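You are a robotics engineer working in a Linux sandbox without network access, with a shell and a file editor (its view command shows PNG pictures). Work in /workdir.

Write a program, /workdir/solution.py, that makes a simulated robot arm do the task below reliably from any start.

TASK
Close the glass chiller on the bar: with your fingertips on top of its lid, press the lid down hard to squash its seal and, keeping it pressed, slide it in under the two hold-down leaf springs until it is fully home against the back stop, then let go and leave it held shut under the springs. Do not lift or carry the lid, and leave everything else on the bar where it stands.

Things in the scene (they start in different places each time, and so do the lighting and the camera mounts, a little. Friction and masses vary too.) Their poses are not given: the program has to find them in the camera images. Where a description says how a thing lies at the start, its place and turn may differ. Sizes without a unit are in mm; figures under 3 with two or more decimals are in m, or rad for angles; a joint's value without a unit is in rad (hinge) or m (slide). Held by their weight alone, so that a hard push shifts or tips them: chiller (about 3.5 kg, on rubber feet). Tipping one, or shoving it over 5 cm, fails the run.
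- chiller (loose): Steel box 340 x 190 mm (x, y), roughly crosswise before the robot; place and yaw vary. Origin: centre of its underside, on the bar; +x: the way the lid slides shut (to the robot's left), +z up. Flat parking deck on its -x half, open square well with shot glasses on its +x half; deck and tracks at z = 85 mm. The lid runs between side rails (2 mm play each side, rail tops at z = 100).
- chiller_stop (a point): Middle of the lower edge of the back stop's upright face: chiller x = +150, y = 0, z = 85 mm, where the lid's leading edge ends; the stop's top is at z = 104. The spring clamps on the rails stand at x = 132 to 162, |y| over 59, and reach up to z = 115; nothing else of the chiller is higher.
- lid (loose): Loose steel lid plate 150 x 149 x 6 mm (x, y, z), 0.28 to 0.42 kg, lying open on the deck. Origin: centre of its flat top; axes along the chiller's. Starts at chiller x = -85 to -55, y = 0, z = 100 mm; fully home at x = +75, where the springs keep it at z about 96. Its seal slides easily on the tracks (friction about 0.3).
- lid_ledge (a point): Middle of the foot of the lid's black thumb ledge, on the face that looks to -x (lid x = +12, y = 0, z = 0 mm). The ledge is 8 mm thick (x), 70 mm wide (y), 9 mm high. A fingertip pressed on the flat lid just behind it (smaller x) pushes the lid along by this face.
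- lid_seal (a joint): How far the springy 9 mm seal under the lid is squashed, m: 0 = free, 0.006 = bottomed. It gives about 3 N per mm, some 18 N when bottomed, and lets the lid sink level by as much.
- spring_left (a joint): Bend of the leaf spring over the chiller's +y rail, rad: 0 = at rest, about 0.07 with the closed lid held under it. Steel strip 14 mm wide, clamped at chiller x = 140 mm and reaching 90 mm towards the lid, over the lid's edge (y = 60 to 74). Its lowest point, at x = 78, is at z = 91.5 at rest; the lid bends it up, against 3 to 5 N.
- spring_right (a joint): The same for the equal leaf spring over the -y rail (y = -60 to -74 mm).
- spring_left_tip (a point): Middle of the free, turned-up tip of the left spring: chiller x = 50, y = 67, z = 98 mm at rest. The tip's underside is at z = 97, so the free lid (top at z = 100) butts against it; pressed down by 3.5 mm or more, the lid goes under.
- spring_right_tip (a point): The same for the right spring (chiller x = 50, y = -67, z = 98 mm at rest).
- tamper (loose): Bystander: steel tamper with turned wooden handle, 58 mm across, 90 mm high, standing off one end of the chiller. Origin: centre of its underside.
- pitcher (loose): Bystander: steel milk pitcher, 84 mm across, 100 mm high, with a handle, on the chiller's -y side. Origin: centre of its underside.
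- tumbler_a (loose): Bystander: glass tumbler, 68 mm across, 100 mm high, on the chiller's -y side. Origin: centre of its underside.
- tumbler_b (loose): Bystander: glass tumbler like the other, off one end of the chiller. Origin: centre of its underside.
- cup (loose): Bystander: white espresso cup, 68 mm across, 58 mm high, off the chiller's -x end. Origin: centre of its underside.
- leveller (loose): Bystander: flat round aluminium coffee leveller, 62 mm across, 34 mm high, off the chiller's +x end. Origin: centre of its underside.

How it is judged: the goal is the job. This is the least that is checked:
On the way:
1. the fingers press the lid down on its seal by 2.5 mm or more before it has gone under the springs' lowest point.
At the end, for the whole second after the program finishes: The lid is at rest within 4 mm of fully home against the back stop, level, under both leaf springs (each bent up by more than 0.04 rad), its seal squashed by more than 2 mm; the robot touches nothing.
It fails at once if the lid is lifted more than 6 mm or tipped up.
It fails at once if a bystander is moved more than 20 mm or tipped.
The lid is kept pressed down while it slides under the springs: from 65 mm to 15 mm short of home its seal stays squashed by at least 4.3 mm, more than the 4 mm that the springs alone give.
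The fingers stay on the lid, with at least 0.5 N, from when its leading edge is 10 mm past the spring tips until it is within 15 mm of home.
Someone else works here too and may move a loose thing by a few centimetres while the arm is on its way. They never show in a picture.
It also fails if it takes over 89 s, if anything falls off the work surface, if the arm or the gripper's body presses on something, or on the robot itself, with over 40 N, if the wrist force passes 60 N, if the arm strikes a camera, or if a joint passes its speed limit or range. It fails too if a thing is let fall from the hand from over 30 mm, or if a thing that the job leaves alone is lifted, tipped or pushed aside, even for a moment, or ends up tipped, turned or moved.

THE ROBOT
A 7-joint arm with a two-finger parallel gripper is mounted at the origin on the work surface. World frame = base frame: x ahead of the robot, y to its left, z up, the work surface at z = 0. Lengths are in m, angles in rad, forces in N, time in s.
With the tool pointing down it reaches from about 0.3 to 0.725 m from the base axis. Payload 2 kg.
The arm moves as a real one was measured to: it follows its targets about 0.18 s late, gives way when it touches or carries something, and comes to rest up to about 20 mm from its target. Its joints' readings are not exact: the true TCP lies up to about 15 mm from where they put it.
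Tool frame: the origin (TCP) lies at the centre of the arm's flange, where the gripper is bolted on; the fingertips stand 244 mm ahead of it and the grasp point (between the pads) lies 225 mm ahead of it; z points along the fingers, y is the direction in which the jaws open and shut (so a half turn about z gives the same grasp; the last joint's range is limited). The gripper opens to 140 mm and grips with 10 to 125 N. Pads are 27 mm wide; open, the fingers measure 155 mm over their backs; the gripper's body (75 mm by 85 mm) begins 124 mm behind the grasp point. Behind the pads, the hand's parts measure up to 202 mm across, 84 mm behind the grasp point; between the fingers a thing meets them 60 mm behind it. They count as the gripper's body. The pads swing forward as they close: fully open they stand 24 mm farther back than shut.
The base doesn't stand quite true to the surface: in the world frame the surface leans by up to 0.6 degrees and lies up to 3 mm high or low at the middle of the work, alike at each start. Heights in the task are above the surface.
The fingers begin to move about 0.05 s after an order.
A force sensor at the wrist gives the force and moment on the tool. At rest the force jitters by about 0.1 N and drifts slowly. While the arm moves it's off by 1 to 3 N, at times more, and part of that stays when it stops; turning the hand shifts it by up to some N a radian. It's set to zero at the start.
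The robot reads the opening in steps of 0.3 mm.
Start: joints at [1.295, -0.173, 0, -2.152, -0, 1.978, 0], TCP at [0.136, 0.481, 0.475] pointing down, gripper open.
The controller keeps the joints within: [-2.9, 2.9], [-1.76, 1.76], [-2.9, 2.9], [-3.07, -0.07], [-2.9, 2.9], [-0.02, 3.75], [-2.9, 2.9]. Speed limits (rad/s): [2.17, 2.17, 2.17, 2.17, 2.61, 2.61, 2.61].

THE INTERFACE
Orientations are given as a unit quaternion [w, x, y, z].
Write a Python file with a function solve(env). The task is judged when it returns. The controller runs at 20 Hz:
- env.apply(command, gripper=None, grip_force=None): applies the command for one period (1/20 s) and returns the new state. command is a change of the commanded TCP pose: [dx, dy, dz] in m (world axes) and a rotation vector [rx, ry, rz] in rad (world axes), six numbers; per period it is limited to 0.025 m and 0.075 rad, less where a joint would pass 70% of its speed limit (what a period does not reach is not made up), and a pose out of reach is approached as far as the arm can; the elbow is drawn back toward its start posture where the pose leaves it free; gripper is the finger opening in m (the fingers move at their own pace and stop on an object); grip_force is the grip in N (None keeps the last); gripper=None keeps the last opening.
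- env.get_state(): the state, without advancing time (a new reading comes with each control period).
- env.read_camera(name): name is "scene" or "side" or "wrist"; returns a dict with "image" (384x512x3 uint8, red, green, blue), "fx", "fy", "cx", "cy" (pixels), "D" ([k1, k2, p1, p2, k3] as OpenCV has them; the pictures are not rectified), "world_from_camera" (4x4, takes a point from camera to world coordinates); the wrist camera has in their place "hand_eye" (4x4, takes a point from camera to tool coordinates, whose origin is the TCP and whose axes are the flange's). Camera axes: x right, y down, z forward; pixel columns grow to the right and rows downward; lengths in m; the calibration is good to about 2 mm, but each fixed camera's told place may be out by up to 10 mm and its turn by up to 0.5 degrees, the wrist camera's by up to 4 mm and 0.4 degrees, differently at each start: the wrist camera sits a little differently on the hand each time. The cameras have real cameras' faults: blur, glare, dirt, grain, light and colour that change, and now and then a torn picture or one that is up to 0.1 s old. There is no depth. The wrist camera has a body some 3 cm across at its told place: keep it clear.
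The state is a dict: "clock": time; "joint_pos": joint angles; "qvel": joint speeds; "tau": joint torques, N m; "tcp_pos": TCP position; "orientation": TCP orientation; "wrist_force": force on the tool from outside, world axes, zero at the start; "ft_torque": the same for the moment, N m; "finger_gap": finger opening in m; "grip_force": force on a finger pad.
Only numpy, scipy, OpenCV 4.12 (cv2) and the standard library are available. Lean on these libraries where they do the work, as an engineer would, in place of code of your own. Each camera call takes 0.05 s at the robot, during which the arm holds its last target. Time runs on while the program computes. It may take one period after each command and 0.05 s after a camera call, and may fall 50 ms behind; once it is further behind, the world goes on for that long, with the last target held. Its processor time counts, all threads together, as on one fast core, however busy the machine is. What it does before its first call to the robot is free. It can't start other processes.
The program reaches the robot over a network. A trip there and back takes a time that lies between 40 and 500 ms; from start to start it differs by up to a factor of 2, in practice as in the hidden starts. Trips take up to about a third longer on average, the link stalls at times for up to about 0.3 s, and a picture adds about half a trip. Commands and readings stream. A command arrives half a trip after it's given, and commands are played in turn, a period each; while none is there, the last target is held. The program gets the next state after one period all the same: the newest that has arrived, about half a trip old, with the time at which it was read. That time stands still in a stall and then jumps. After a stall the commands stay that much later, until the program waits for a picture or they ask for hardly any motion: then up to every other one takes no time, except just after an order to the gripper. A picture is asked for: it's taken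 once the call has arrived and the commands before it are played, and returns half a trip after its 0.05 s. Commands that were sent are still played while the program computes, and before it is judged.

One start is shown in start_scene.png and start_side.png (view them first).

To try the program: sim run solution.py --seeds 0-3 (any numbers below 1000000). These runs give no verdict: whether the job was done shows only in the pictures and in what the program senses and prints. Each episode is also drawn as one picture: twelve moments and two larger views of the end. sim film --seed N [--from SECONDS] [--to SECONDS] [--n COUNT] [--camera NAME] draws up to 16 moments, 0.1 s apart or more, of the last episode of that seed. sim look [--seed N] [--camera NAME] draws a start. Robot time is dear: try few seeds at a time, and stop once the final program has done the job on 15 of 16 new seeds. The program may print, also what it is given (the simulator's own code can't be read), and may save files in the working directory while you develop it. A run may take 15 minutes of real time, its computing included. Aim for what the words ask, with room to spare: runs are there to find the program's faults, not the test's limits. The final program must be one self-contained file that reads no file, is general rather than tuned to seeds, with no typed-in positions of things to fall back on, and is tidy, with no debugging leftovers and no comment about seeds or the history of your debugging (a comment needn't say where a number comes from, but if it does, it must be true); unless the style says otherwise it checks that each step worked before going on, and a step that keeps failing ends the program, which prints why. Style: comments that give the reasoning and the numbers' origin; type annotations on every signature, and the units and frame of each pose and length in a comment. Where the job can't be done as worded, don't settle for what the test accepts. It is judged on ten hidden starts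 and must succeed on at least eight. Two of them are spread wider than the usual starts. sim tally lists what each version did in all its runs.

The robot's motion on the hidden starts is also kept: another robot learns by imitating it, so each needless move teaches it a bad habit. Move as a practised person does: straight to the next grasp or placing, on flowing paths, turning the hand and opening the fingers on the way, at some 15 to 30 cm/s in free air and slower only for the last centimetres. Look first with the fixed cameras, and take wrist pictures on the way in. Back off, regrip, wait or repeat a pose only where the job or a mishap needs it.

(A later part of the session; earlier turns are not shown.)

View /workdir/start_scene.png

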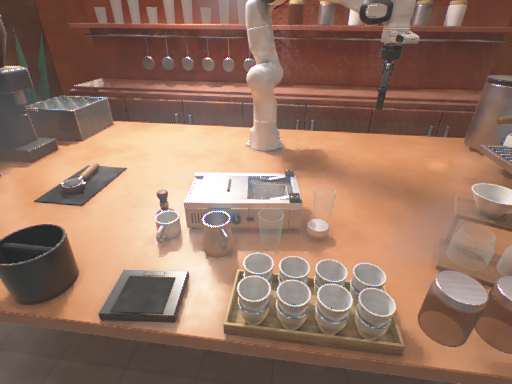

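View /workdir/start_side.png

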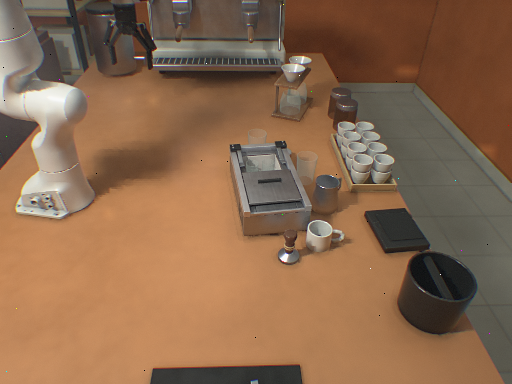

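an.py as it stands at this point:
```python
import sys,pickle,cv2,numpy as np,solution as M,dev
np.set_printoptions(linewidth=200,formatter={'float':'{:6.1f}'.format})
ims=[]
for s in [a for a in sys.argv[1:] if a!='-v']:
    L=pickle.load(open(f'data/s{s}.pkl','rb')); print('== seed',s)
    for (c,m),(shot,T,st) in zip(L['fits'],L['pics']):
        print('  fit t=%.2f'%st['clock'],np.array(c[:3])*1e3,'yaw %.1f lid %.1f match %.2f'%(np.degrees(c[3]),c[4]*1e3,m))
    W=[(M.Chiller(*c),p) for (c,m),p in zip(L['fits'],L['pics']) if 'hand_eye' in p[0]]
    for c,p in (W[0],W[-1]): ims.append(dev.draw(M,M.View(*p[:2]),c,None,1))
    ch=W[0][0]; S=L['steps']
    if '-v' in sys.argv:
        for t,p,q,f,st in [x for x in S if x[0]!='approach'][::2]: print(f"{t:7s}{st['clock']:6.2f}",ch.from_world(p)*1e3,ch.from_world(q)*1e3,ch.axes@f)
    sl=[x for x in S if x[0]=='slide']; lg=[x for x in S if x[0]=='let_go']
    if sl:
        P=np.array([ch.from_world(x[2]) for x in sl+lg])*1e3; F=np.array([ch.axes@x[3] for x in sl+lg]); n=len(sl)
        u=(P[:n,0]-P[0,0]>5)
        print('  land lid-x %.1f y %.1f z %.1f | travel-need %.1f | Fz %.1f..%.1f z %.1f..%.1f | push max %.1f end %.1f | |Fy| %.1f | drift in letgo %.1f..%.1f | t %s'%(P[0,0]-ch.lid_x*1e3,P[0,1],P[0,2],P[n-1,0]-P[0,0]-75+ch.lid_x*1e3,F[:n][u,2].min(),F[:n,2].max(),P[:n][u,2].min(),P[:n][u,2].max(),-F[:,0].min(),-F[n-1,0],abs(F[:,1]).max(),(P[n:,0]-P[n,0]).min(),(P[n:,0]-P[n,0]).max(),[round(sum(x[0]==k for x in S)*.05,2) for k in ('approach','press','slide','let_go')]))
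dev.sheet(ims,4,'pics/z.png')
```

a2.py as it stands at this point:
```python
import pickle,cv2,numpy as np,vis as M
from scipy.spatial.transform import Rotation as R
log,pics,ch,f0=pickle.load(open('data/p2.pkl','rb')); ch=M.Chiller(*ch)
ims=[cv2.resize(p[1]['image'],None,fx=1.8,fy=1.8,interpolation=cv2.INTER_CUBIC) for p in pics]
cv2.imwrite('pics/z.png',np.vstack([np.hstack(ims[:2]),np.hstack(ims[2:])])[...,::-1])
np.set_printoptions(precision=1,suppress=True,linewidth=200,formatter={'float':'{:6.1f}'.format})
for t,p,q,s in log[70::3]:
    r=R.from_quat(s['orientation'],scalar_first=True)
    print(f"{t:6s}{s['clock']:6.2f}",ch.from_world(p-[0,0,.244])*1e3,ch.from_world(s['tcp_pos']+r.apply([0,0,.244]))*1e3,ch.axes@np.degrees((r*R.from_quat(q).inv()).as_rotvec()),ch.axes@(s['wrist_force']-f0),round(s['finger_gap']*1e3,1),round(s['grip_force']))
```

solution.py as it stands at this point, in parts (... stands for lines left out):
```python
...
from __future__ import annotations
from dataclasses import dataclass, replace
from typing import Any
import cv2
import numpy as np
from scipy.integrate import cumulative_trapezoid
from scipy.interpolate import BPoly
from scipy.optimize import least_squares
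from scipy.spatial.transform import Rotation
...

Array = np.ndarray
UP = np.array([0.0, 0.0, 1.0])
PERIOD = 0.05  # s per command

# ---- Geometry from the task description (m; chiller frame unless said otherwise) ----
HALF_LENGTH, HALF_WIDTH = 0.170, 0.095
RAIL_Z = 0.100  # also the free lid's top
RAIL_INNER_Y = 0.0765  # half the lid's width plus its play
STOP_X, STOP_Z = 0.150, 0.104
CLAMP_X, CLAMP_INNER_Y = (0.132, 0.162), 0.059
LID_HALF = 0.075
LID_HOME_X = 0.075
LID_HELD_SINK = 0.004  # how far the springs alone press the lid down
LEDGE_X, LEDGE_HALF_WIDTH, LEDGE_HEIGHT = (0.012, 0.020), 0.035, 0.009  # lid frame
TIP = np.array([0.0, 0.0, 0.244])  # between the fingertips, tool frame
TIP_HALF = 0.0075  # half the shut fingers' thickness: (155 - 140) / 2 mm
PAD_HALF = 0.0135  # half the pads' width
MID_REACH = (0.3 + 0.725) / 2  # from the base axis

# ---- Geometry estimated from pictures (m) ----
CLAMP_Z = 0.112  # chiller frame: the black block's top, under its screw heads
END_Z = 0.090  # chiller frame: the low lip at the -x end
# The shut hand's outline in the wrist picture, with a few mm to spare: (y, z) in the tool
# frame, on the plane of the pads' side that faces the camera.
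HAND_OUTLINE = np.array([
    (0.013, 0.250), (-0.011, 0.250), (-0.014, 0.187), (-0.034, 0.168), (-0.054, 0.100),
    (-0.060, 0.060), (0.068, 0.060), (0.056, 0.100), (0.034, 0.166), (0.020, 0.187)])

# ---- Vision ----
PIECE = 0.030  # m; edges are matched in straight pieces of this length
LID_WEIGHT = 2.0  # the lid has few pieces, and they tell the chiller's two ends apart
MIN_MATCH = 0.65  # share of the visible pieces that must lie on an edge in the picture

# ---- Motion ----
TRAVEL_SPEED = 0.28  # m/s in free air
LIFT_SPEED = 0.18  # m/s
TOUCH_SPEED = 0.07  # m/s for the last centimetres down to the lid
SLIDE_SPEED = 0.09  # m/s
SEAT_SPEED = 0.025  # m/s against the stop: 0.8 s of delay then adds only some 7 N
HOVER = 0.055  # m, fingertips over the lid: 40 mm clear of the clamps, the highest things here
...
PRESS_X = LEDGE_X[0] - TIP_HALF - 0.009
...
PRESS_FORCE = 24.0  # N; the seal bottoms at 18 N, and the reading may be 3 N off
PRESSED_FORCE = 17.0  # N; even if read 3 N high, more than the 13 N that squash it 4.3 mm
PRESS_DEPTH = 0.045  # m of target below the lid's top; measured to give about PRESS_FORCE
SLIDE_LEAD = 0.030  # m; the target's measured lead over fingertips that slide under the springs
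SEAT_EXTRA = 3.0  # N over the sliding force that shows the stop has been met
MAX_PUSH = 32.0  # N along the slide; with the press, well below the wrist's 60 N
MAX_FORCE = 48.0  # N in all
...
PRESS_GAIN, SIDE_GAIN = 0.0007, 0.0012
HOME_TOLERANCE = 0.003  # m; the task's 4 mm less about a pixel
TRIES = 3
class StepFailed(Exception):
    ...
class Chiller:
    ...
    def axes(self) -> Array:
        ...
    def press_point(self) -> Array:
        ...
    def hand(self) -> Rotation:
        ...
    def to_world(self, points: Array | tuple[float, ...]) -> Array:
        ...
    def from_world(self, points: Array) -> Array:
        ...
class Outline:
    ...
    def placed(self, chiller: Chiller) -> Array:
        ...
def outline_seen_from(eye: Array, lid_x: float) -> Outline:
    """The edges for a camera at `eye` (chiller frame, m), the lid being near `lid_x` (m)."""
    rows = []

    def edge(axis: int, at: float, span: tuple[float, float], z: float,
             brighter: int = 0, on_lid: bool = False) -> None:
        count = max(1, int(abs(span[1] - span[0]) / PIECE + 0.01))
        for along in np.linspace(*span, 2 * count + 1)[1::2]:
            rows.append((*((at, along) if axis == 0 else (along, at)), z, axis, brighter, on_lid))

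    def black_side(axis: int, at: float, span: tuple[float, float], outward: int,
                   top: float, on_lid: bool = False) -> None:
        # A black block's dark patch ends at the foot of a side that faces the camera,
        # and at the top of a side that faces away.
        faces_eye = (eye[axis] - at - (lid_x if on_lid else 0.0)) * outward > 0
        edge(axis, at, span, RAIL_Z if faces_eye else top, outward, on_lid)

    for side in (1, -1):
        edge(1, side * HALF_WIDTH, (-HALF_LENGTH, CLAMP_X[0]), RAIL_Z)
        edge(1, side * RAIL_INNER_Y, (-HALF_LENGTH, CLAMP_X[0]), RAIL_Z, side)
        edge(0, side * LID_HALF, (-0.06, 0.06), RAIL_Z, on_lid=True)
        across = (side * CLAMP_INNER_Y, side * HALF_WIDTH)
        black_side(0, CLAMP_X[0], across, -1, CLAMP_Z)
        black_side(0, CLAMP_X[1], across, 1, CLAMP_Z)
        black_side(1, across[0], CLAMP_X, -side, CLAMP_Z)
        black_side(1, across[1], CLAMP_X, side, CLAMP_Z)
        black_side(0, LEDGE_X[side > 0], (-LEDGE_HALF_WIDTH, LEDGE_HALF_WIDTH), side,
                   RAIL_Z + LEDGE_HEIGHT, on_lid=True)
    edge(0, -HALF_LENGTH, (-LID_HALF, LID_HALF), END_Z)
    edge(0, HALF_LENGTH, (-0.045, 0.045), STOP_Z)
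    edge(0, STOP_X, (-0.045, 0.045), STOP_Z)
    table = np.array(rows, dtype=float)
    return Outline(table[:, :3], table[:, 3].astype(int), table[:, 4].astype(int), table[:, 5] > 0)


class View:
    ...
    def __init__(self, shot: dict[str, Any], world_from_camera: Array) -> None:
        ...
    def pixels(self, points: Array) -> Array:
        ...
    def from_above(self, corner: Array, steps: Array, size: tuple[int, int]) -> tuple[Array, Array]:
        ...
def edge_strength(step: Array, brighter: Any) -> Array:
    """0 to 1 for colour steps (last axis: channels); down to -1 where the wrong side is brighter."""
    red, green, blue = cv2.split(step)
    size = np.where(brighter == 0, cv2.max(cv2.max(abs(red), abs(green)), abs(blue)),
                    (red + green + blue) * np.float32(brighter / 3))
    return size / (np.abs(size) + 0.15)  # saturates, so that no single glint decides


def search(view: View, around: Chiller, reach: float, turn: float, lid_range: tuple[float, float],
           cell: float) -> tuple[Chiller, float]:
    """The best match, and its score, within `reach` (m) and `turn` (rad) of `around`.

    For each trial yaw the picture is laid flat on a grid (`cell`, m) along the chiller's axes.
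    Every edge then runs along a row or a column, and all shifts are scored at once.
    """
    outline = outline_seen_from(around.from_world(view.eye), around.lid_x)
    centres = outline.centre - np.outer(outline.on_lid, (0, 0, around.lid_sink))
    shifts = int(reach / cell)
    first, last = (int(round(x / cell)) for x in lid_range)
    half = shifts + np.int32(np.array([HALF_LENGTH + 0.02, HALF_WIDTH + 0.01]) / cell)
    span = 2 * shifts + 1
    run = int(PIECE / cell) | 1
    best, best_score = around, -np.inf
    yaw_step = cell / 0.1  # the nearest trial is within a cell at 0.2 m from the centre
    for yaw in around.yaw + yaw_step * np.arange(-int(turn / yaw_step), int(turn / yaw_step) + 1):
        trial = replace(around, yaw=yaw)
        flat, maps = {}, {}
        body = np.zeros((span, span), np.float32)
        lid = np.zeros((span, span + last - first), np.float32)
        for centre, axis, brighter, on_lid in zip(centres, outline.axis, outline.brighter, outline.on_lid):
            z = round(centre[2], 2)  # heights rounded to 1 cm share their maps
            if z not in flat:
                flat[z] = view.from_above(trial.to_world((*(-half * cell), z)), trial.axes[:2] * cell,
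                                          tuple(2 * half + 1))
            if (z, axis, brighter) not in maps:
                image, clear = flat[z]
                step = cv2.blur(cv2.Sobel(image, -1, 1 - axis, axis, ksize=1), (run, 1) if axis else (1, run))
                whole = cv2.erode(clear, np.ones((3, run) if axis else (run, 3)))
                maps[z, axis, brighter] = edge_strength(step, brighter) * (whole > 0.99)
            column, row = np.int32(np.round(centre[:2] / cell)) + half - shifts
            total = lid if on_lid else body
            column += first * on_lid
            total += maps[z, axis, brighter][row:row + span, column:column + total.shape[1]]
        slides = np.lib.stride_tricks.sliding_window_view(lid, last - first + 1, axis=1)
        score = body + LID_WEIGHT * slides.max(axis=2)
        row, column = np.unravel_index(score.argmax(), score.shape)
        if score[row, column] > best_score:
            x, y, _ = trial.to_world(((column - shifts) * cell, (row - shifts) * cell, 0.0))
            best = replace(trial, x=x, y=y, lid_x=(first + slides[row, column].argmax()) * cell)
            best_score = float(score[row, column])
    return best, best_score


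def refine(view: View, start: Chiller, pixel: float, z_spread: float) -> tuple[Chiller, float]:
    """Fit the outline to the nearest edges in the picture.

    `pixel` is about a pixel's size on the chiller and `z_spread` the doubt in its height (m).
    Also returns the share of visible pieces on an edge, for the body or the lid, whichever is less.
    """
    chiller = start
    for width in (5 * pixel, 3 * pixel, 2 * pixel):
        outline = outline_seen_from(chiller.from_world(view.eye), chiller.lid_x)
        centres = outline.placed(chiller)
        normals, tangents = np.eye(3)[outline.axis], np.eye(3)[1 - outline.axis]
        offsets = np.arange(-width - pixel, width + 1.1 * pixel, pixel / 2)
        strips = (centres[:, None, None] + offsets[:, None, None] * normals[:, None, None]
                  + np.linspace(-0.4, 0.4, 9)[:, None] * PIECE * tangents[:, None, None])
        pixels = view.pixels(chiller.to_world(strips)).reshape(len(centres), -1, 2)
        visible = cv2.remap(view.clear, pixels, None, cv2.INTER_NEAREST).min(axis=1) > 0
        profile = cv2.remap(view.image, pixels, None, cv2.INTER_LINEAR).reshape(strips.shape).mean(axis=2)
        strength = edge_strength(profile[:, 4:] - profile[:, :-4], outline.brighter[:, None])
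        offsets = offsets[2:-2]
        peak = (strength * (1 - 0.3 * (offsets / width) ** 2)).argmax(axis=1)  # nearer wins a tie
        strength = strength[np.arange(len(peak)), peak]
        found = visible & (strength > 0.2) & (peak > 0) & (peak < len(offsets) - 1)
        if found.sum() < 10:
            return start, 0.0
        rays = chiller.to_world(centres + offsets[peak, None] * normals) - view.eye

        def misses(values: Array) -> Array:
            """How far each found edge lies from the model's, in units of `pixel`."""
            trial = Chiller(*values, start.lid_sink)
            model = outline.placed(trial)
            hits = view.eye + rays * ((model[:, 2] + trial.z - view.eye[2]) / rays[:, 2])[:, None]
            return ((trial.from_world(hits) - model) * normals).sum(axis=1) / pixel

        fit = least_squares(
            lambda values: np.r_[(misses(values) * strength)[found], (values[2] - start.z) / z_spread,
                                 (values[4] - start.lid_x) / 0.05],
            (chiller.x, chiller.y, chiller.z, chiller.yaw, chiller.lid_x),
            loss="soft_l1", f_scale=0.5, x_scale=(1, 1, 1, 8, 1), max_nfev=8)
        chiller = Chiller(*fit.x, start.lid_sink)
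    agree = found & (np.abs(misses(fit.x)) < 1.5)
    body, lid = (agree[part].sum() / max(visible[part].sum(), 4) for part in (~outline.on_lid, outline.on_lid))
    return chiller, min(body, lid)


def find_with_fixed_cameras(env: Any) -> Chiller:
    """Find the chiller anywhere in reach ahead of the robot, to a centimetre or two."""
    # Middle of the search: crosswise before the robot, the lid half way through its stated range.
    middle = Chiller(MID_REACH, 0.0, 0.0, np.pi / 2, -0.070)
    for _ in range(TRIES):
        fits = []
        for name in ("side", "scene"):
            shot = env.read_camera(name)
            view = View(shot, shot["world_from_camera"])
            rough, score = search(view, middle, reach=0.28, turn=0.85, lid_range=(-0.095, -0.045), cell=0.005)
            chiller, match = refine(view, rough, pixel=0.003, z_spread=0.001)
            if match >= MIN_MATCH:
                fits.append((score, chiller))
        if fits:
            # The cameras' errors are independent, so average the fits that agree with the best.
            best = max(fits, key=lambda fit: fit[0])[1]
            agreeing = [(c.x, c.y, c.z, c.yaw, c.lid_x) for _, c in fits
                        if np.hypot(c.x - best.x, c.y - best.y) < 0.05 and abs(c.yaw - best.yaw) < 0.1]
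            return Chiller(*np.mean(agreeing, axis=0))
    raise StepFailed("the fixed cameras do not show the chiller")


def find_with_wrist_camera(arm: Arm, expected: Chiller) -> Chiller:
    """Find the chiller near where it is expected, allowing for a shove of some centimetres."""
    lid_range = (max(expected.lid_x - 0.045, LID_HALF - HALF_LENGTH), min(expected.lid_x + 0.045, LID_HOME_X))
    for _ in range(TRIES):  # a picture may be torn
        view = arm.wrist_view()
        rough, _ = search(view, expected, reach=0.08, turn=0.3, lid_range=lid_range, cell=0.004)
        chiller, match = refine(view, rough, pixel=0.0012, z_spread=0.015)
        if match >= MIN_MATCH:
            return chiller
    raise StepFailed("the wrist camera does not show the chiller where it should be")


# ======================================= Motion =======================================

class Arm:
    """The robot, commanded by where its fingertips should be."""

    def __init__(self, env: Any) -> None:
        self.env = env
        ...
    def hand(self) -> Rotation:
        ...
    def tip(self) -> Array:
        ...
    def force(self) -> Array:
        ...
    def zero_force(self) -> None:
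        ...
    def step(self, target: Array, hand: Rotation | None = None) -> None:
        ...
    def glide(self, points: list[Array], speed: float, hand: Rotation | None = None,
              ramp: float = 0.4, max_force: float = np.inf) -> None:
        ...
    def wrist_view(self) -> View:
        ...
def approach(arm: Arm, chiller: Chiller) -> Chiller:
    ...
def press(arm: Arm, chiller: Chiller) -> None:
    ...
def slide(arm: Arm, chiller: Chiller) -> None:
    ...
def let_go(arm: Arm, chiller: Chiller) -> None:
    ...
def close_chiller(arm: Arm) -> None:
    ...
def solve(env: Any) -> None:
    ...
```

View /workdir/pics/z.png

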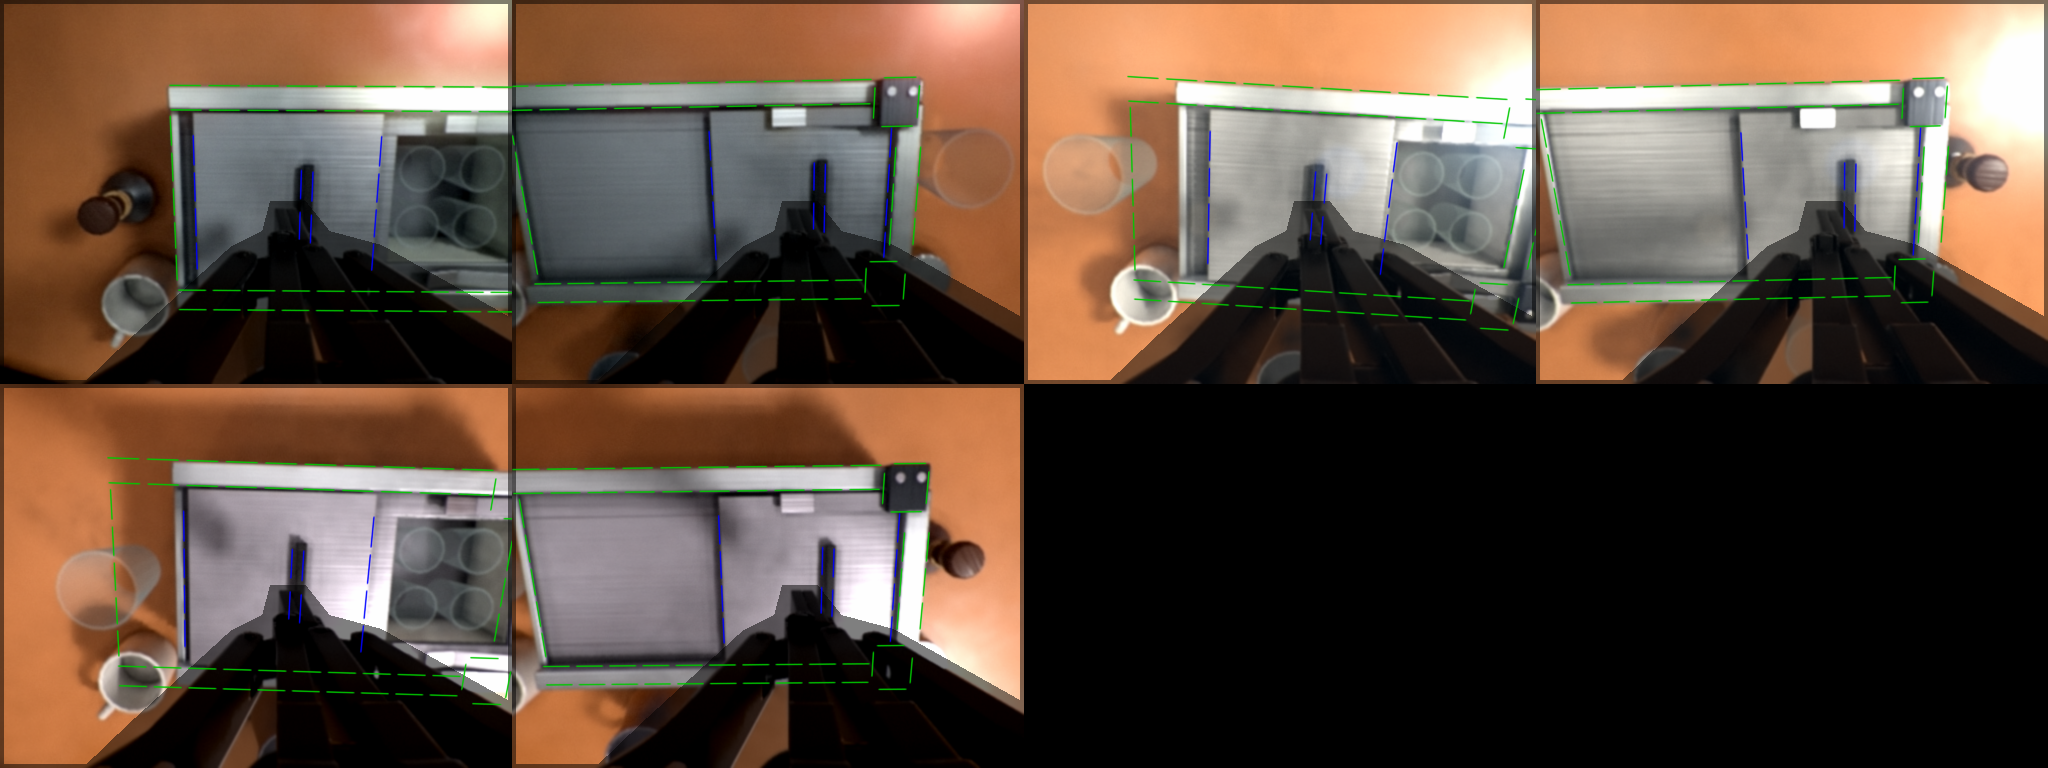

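```bash
cd /workdir; cat > t3.py <<'E'
import pickle,cv2,numpy as np,solution as M,dev
from dataclasses import replace
ims=[];rs=[]
for s in (1,2,3):
    L=pickle.load(open(f'data/s{s}.pkl','rb'))
    v=M.View(*L['pics'][3][:2]); ims.append(dev.draw(M,v,M.Chiller(*L['fits'][3][0]),None,1))
    v=M.View(*L['pics'][2][:2]); e=M.Chiller(*L['fits'][0][0])
    r,_=M.search(v,e,.02,.1,(e.lid_x-.008,e.lid_x+.008),.003); c,m=M.refine(v,r,.0012,.015); print(c,m)
    im,_=v.from_above(c.to_world((-.19,.11,.085)),np.array([c.axes[0],-c.axes[1]])/4000,(1536,640))
    im=np.clip(np.exp(im)-25,0,255).astype('u1')[...,::-1].copy()
    for x in range(-180,200,10): cv2.putText(im,str(x),((x+190)*4,20),0,.35,(0,0,255)); cv2.line(im,((x+190)*4,0),((x+190)*4,640),(0,0,255) if x%50==0 else (0,0,255),1) if x%50==0 else cv2.line(im,((x+190)*4,300),((x+190)*4,320),(0,0,255))
    for y in range(-40,110,10): cv2.putText(im,str(y),(1100,(110-y)*4),0,.4,(0,0,255)); cv2.line(im,(1100,(110-y)*4),(1130,(110-y)*4),(0,0,255))
    rs.append(im)
cv2.imwrite('pics/z.png',np.vstack([np.hstack(ims)]+rs[:2]))
E
python3 t3.py
```

View /workdir/pics/z.png

```text
Chiller(x=np.float64(0.5486170811126406), y=np.float64(0.017381814355753165), z=np.float64(-0.005138689665685901), yaw=np.float64(2.0213922853304207), lid_x=np.float64(-0.07458434407599099), lid_sink=0.0) 1.0
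Chiller(x=np.float64(0.5246021449851085), y=np.float64(-0.0652645876293953), z=np.float64(-0.004499894607879212), yaw=np.float64(1.1309857085767996), lid_x=np.float64(-0.06670988688264669), lid_sink=0.0) 0.8571428571428571
Chiller(x=np.float64(0.5636126462764028), y=np.float64(-0.13754039889783146), z=np.float64(-0.001028359005015518), yaw=np.float64(1.6470441370390532), lid_x=np.float64(-0.08561743337468791), lid_sink=0.0) 1.0
```

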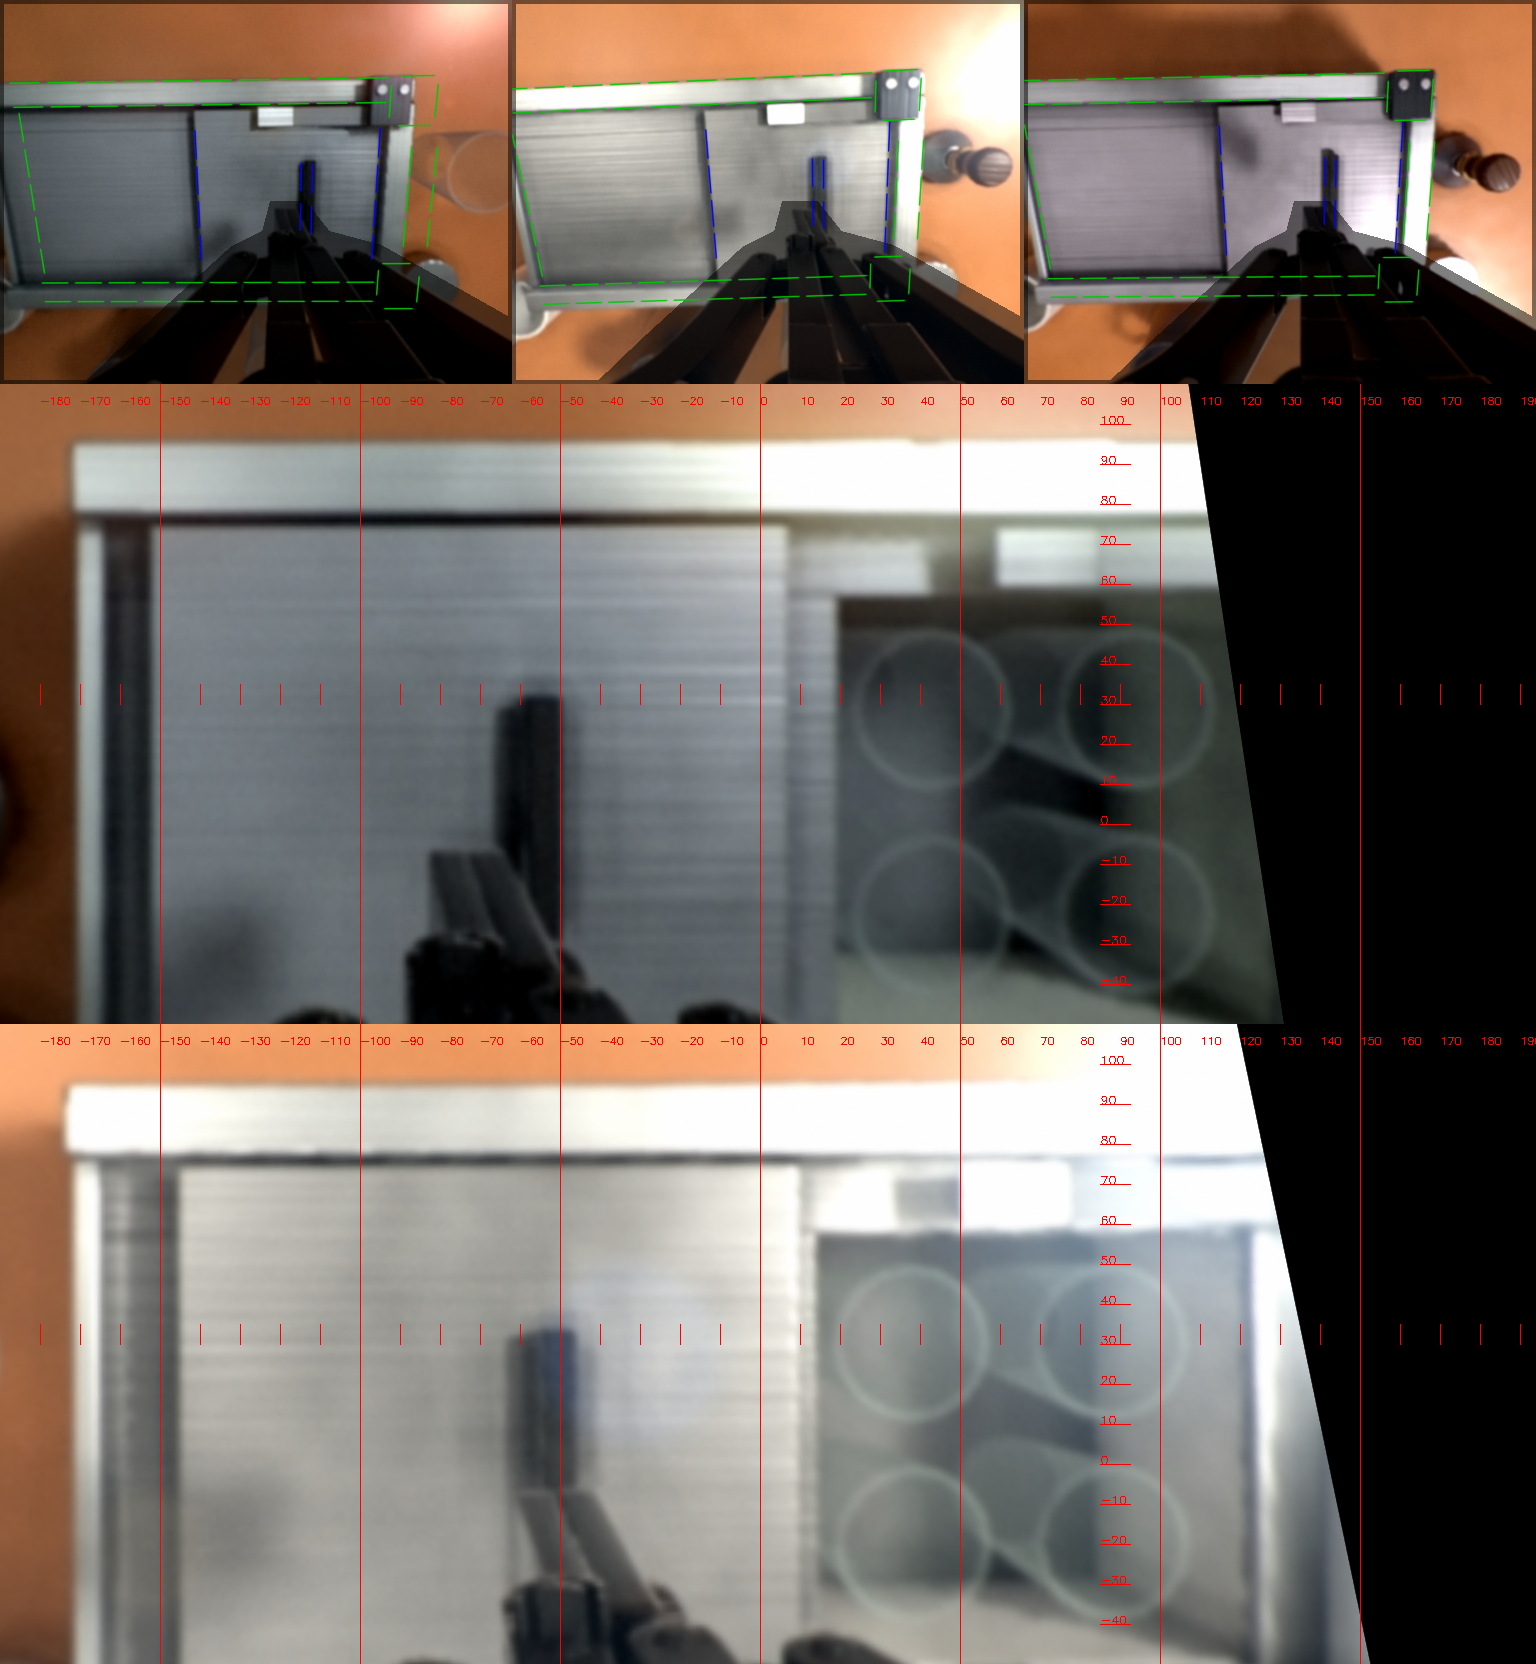

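```bash
cd /workdir; python3 - <<'E'
s=open('solution.py').read()
def rep(a,b,n=1):
    global s
    assert s.count(a)>=1,a
    s=s.replace(a,b)
rep("""END_Z = 0.090  # chiller frame: the low lip at the -x end
""","""END_Z = 0.090  # chiller frame: the low lip at the -x end
WELL_HALF = 0.057  # the well is square, under the middle of the shut lid
""")
rep("""RAIL_Z = 0.100""","""DECK_Z = 0.085
RAIL_Z = 0.100""")
rep("""        edge(0, side * LID_HALF, (-0.06, 0.06), RAIL_Z, on_lid=True)
""","""        edge(1, side * WELL_HALF, well, DECK_Z)
        edge(0, well[side > 0], (-0.045, 0.045), DECK_Z)
""")
rep("""    for side in (1, -1):
        edge(1, side * HALF_WIDTH""","""    well = (LID_HOME_X - WELL_HALF, LID_HOME_X + WELL_HALF)
    for side in (1, -1):
        edge(1, side * HALF_WIDTH""")
rep("""    edge(0, -HALF_LENGTH, (-LID""","""    edge(0, -LID_HALF, (-0.06, 0.06), RAIL_Z, 1, on_lid=True)  # the lid shades the deck behind it
    edge(0, LID_HALF, (-0.06, 0.06), RAIL_Z, on_lid=True)
    edge(0, -HALF_LENGTH, (-LID""")
rep("""    table = np.array(rows, dtype=float)
""","""    table = np.array(rows, dtype=float)
    table = table[(table[:, 2] > DECK_Z) | (table[:, 0] > lid_x + LID_HALF + 0.008)]  # the lid hides the rest
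""")
a=s.index("def search("); b=s.index("def refine(")
s=s[:a]+'''def search(view: View, trials: list[Chiller], reach: float, lid_range: tuple[float, float],
           cell: float) -> tuple[Chiller, float]:
    """The best match, and its score, among all level shifts of the trial poses up to `reach` (m).

    For each trial the picture is laid flat on a grid (`cell`, m) along the chiller's axes. Every
    edge then runs along a row or a column, and all shifts are scored at once, as are all places
    of the lid in `lid_range` (chiller x, m).
    """
    middle = trials[len(trials) // 2]
    outline = outline_seen_from(middle.from_world(view.eye), middle.lid_x)
    centres = outline.placed(replace(middle, lid_x=0.0))
    shifts = int(reach / cell)
    first, last = (int(round(x / cell)) for x in lid_range)
    half = shifts + np.int32(np.array([HALF_LENGTH + 0.02, HALF_WIDTH + 0.01]) / cell)
    span = 2 * shifts + 1
    run = int(PIECE / cell) | 1
    best, best_score = middle, -np.inf
    for trial in trials:
        flat, maps = {}, {}
        body = np.zeros((span, span), np.float32)
        lid = np.zeros((span, span + last - first), np.float32)
        for centre, axis, brighter, on_lid in zip(centres, outline.axis, outline.brighter, outline.on_lid):
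            z = round(centre[2] / 0.005) * 0.005  # heights within 5 mm share their maps
            if z not in flat:
                flat[z] = view.from_above(trial.to_world((*(-half * cell), z)), trial.axes[:2] * cell,
                                          tuple(2 * half + 1))
            if (z, axis, brighter) not in maps:
                image, clear = flat[z]
                step = cv2.blur(cv2.Sobel(image, -1, 1 - axis, axis, ksize=1), (run, 1) if axis else (1, run))
                whole = cv2.erode(clear, np.ones((3, run) if axis else (run, 3)))
                # A piece in view that has no edge counts against the pose; a hidden one is neutral.
                maps[z, axis, brighter] = (edge_strength(step, brighter) - MIN_EDGE) * (whole > 0.99)
            column, row = np.int32(np.round(centre[:2] / cell)) + half - shifts
            total = lid if on_lid else body
            column += first * on_lid
            total += maps[z, axis, brighter][row:row + span, column:column + total.shape[1]]
        slides = np.lib.stride_tricks.sliding_window_view(lid, last - first + 1, axis=1)
        score = body + LID_WEIGHT * slides.max(axis=2)
        row, column = np.unravel_index(score.argmax(), score.shape)
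        if score[row, column] > best_score:
            x, y, _ = trial.to_world(((column - shifts) * cell, (row - shifts) * cell, 0.0))
            best = replace(trial, x=x, y=y, lid_x=(first + slides[row, column].argmax()) * cell)
            best_score = float(score[row, column])
    return best, best_score


'''+s[b:]
rep("strength > 0.2)","strength > MIN_EDGE)")
rep("MIN_MATCH = ","MIN_EDGE = 0.25  # edge strength of a 5 % step in brightness; less is grain or shading\nMIN_MATCH = ")
rep("""    # Middle of the search: crosswise before the robot, the lid half way through its stated range.
    middle = Chiller(MID_REACH, 0.0, 0.0, np.pi / 2, -0.070)
""","""    # Up to 49 degrees from crosswise, in steps that shift the chiller's ends by under two cells.
    trials = [Chiller(MID_REACH, 0.0, 0.0, np.pi / 2 + turn, np.mean(LID_START_X))
              for turn in np.linspace(-0.85, 0.85, 35)]
    lid_range = (LID_START_X[0] - 0.01, LID_START_X[1] + 0.01)
""")
rep("search(view, middle, reach=0.28, turn=0.85, lid_range=(-0.095, -0.045), cell=0.005)","search(view, trials, reach=0.28, lid_range=lid_range, cell=0.005)")
rep("LID_HOME_X = 0.075\n","LID_START_X, LID_HOME_X = (-0.085, -0.055), 0.075\n")
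a=s.index("def find_with_wrist_camera("); b=s.index("# ======================================= Motion")
s=s[:a]+'''def fit_wrist_view(view: View, expected: Chiller) -> tuple[Chiller, float]:
    """The chiller near where it is expected, allowing for a shove, and the share that matches."""
    lid_range = (max(expected.lid_x - 0.045, LID_HALF - HALF_LENGTH), min(expected.lid_x + 0.045, LID_HOME_X))
    # The long rails give the yaw even if the height, and so the scale, is off; the height follows.
    yaws = [replace(expected, yaw=expected.yaw + turn) for turn in np.linspace(-0.3, 0.3, 13)]
    rough, _ = search(view, yaws, reach=0.08, lid_range=lid_range, cell=0.005)
    rough = replace(expected, yaw=refine(view, rough, pixel=0.0015, z_spread=0.015)[0].yaw)
    heights = [replace(rough, z=expected.z + rise) for rise in np.linspace(-0.021, 0.021, 7)]
    rough, _ = search(view, heights, reach=0.08, lid_range=lid_range, cell=0.003)
    return refine(view, rough, pixel=0.001, z_spread=0.015)


def find_with_wrist_camera(arm: Arm, expected: Chiller) -> Chiller:
    """Measure the chiller from where the hand is; a torn or dazzled picture is taken again."""
    for _ in range(TRIES):
        chiller, match = fit_wrist_view(arm.wrist_view(), expected)
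        if match >= MIN_MATCH:
            return chiller
    raise StepFailed("the wrist camera does not show the chiller where it should be")


'''+s[b:]
open('solution.py','w').write(s)
E
cat > t4.py <<'E'
import pickle,cv2,sys,time,numpy as np,solution as M,dev
from dataclasses import replace
ims=[]; rng=np.random.default_rng(0)
for s in sys.argv[1:]:
    L=pickle.load(open(f'data/s{s}.pkl','rb')); e0=M.Chiller(*L['fits'][0][0])
    for i,p in enumerate(L['pics'][2:]):
        v=M.View(*p[:2]); e=e0 if i==0 else replace(e0,lid_x=.075,lid_sink=.004)
        t=time.process_time(); c,m=M.fit_wrist_view(v,e); t=time.process_time()-t
        D=[]
        for k in range(6):
            q=replace(e,x=e.x+rng.uniform(-.04,.04),y=e.y+rng.uniform(-.04,.04),z=rng.uniform(-.008,.008),yaw=e.yaw+rng.uniform(-.2,.2),lid_x=e.lid_x+(i==0)*rng.uniform(-.02,.02))
            d,mm=M.fit_wrist_view(v,q); D.append([(d.x-c.x)*1e3,(d.y-c.y)*1e3,(d.z-c.z)*1e3,np.degrees(d.yaw-c.yaw),(d.lid_x-c.lid_x)*1e3,1-mm])
        print(s,i,np.round([c.x*1e3,c.y*1e3,c.z*1e3,np.degrees(c.yaw),c.lid_x*1e3,m,t],2).tolist(),'spread',np.abs(D).max(0).round(1).tolist())
        ims.append(dev.draw(M,v,c,None,1))
dev.sheet(ims,4,'pics/z.png')
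E
OMP_NUM_THREADS=1 python3 t4.py 1 2 3
```

View /workdir/pics/z.png

```text
1 0 [545.98, 21.41, -14.45, 115.92, -80.7, 0.56, 0.51] spread [2.7, 4.0, 11.2, 0.1, 6.4, 0.4]
1 1 [550.05, 18.77, 10.23, 115.89, 73.56, 1.0, 0.69] spread [1.1, 1.2, 4.0, 0.2, 2.0, 0.1]
1 2 [543.76, 34.6, 10.21, 115.84, 73.6, 1.0, 0.65] spread [0.3, 0.3, 0.7, 0.1, 0.3, 0.0]
2 0 [524.72, -63.04, -19.62, 64.99, -72.11, 0.67, 0.49] spread [1.4, 4.6, 11.7, 0.1, 6.7, 0.3]
2 1 [522.65, -66.23, 8.87, 66.76, 72.57, 0.89, 0.46] spread [0.2, 0.2, 0.6, 0.1, 0.1, 0.1]
2 2 [530.95, -48.26, 2.32, 66.79, 72.0, 0.98, 0.63] spread [0.2, 1.6, 4.4, 0.4, 1.8, 0.1]
3 0 [562.97, -133.94, -14.47, 94.06, -88.11, 0.67, 0.31] spread [0.5, 5.2, 7.3, 0.3, 6.5, 0.3]
3 1 [563.69, -137.8, 9.24, 94.93, 73.3, 1.0, 0.42] spread [1.3, 1.3, 5.0, 0.5, 1.4, 0.1]
3 2 [562.97, -114.42, 7.83, 94.46, 72.71, 0.98, 0.83] spread [0.2, 0.1, 0.2, 0.1, 0.2, 0.1]
```

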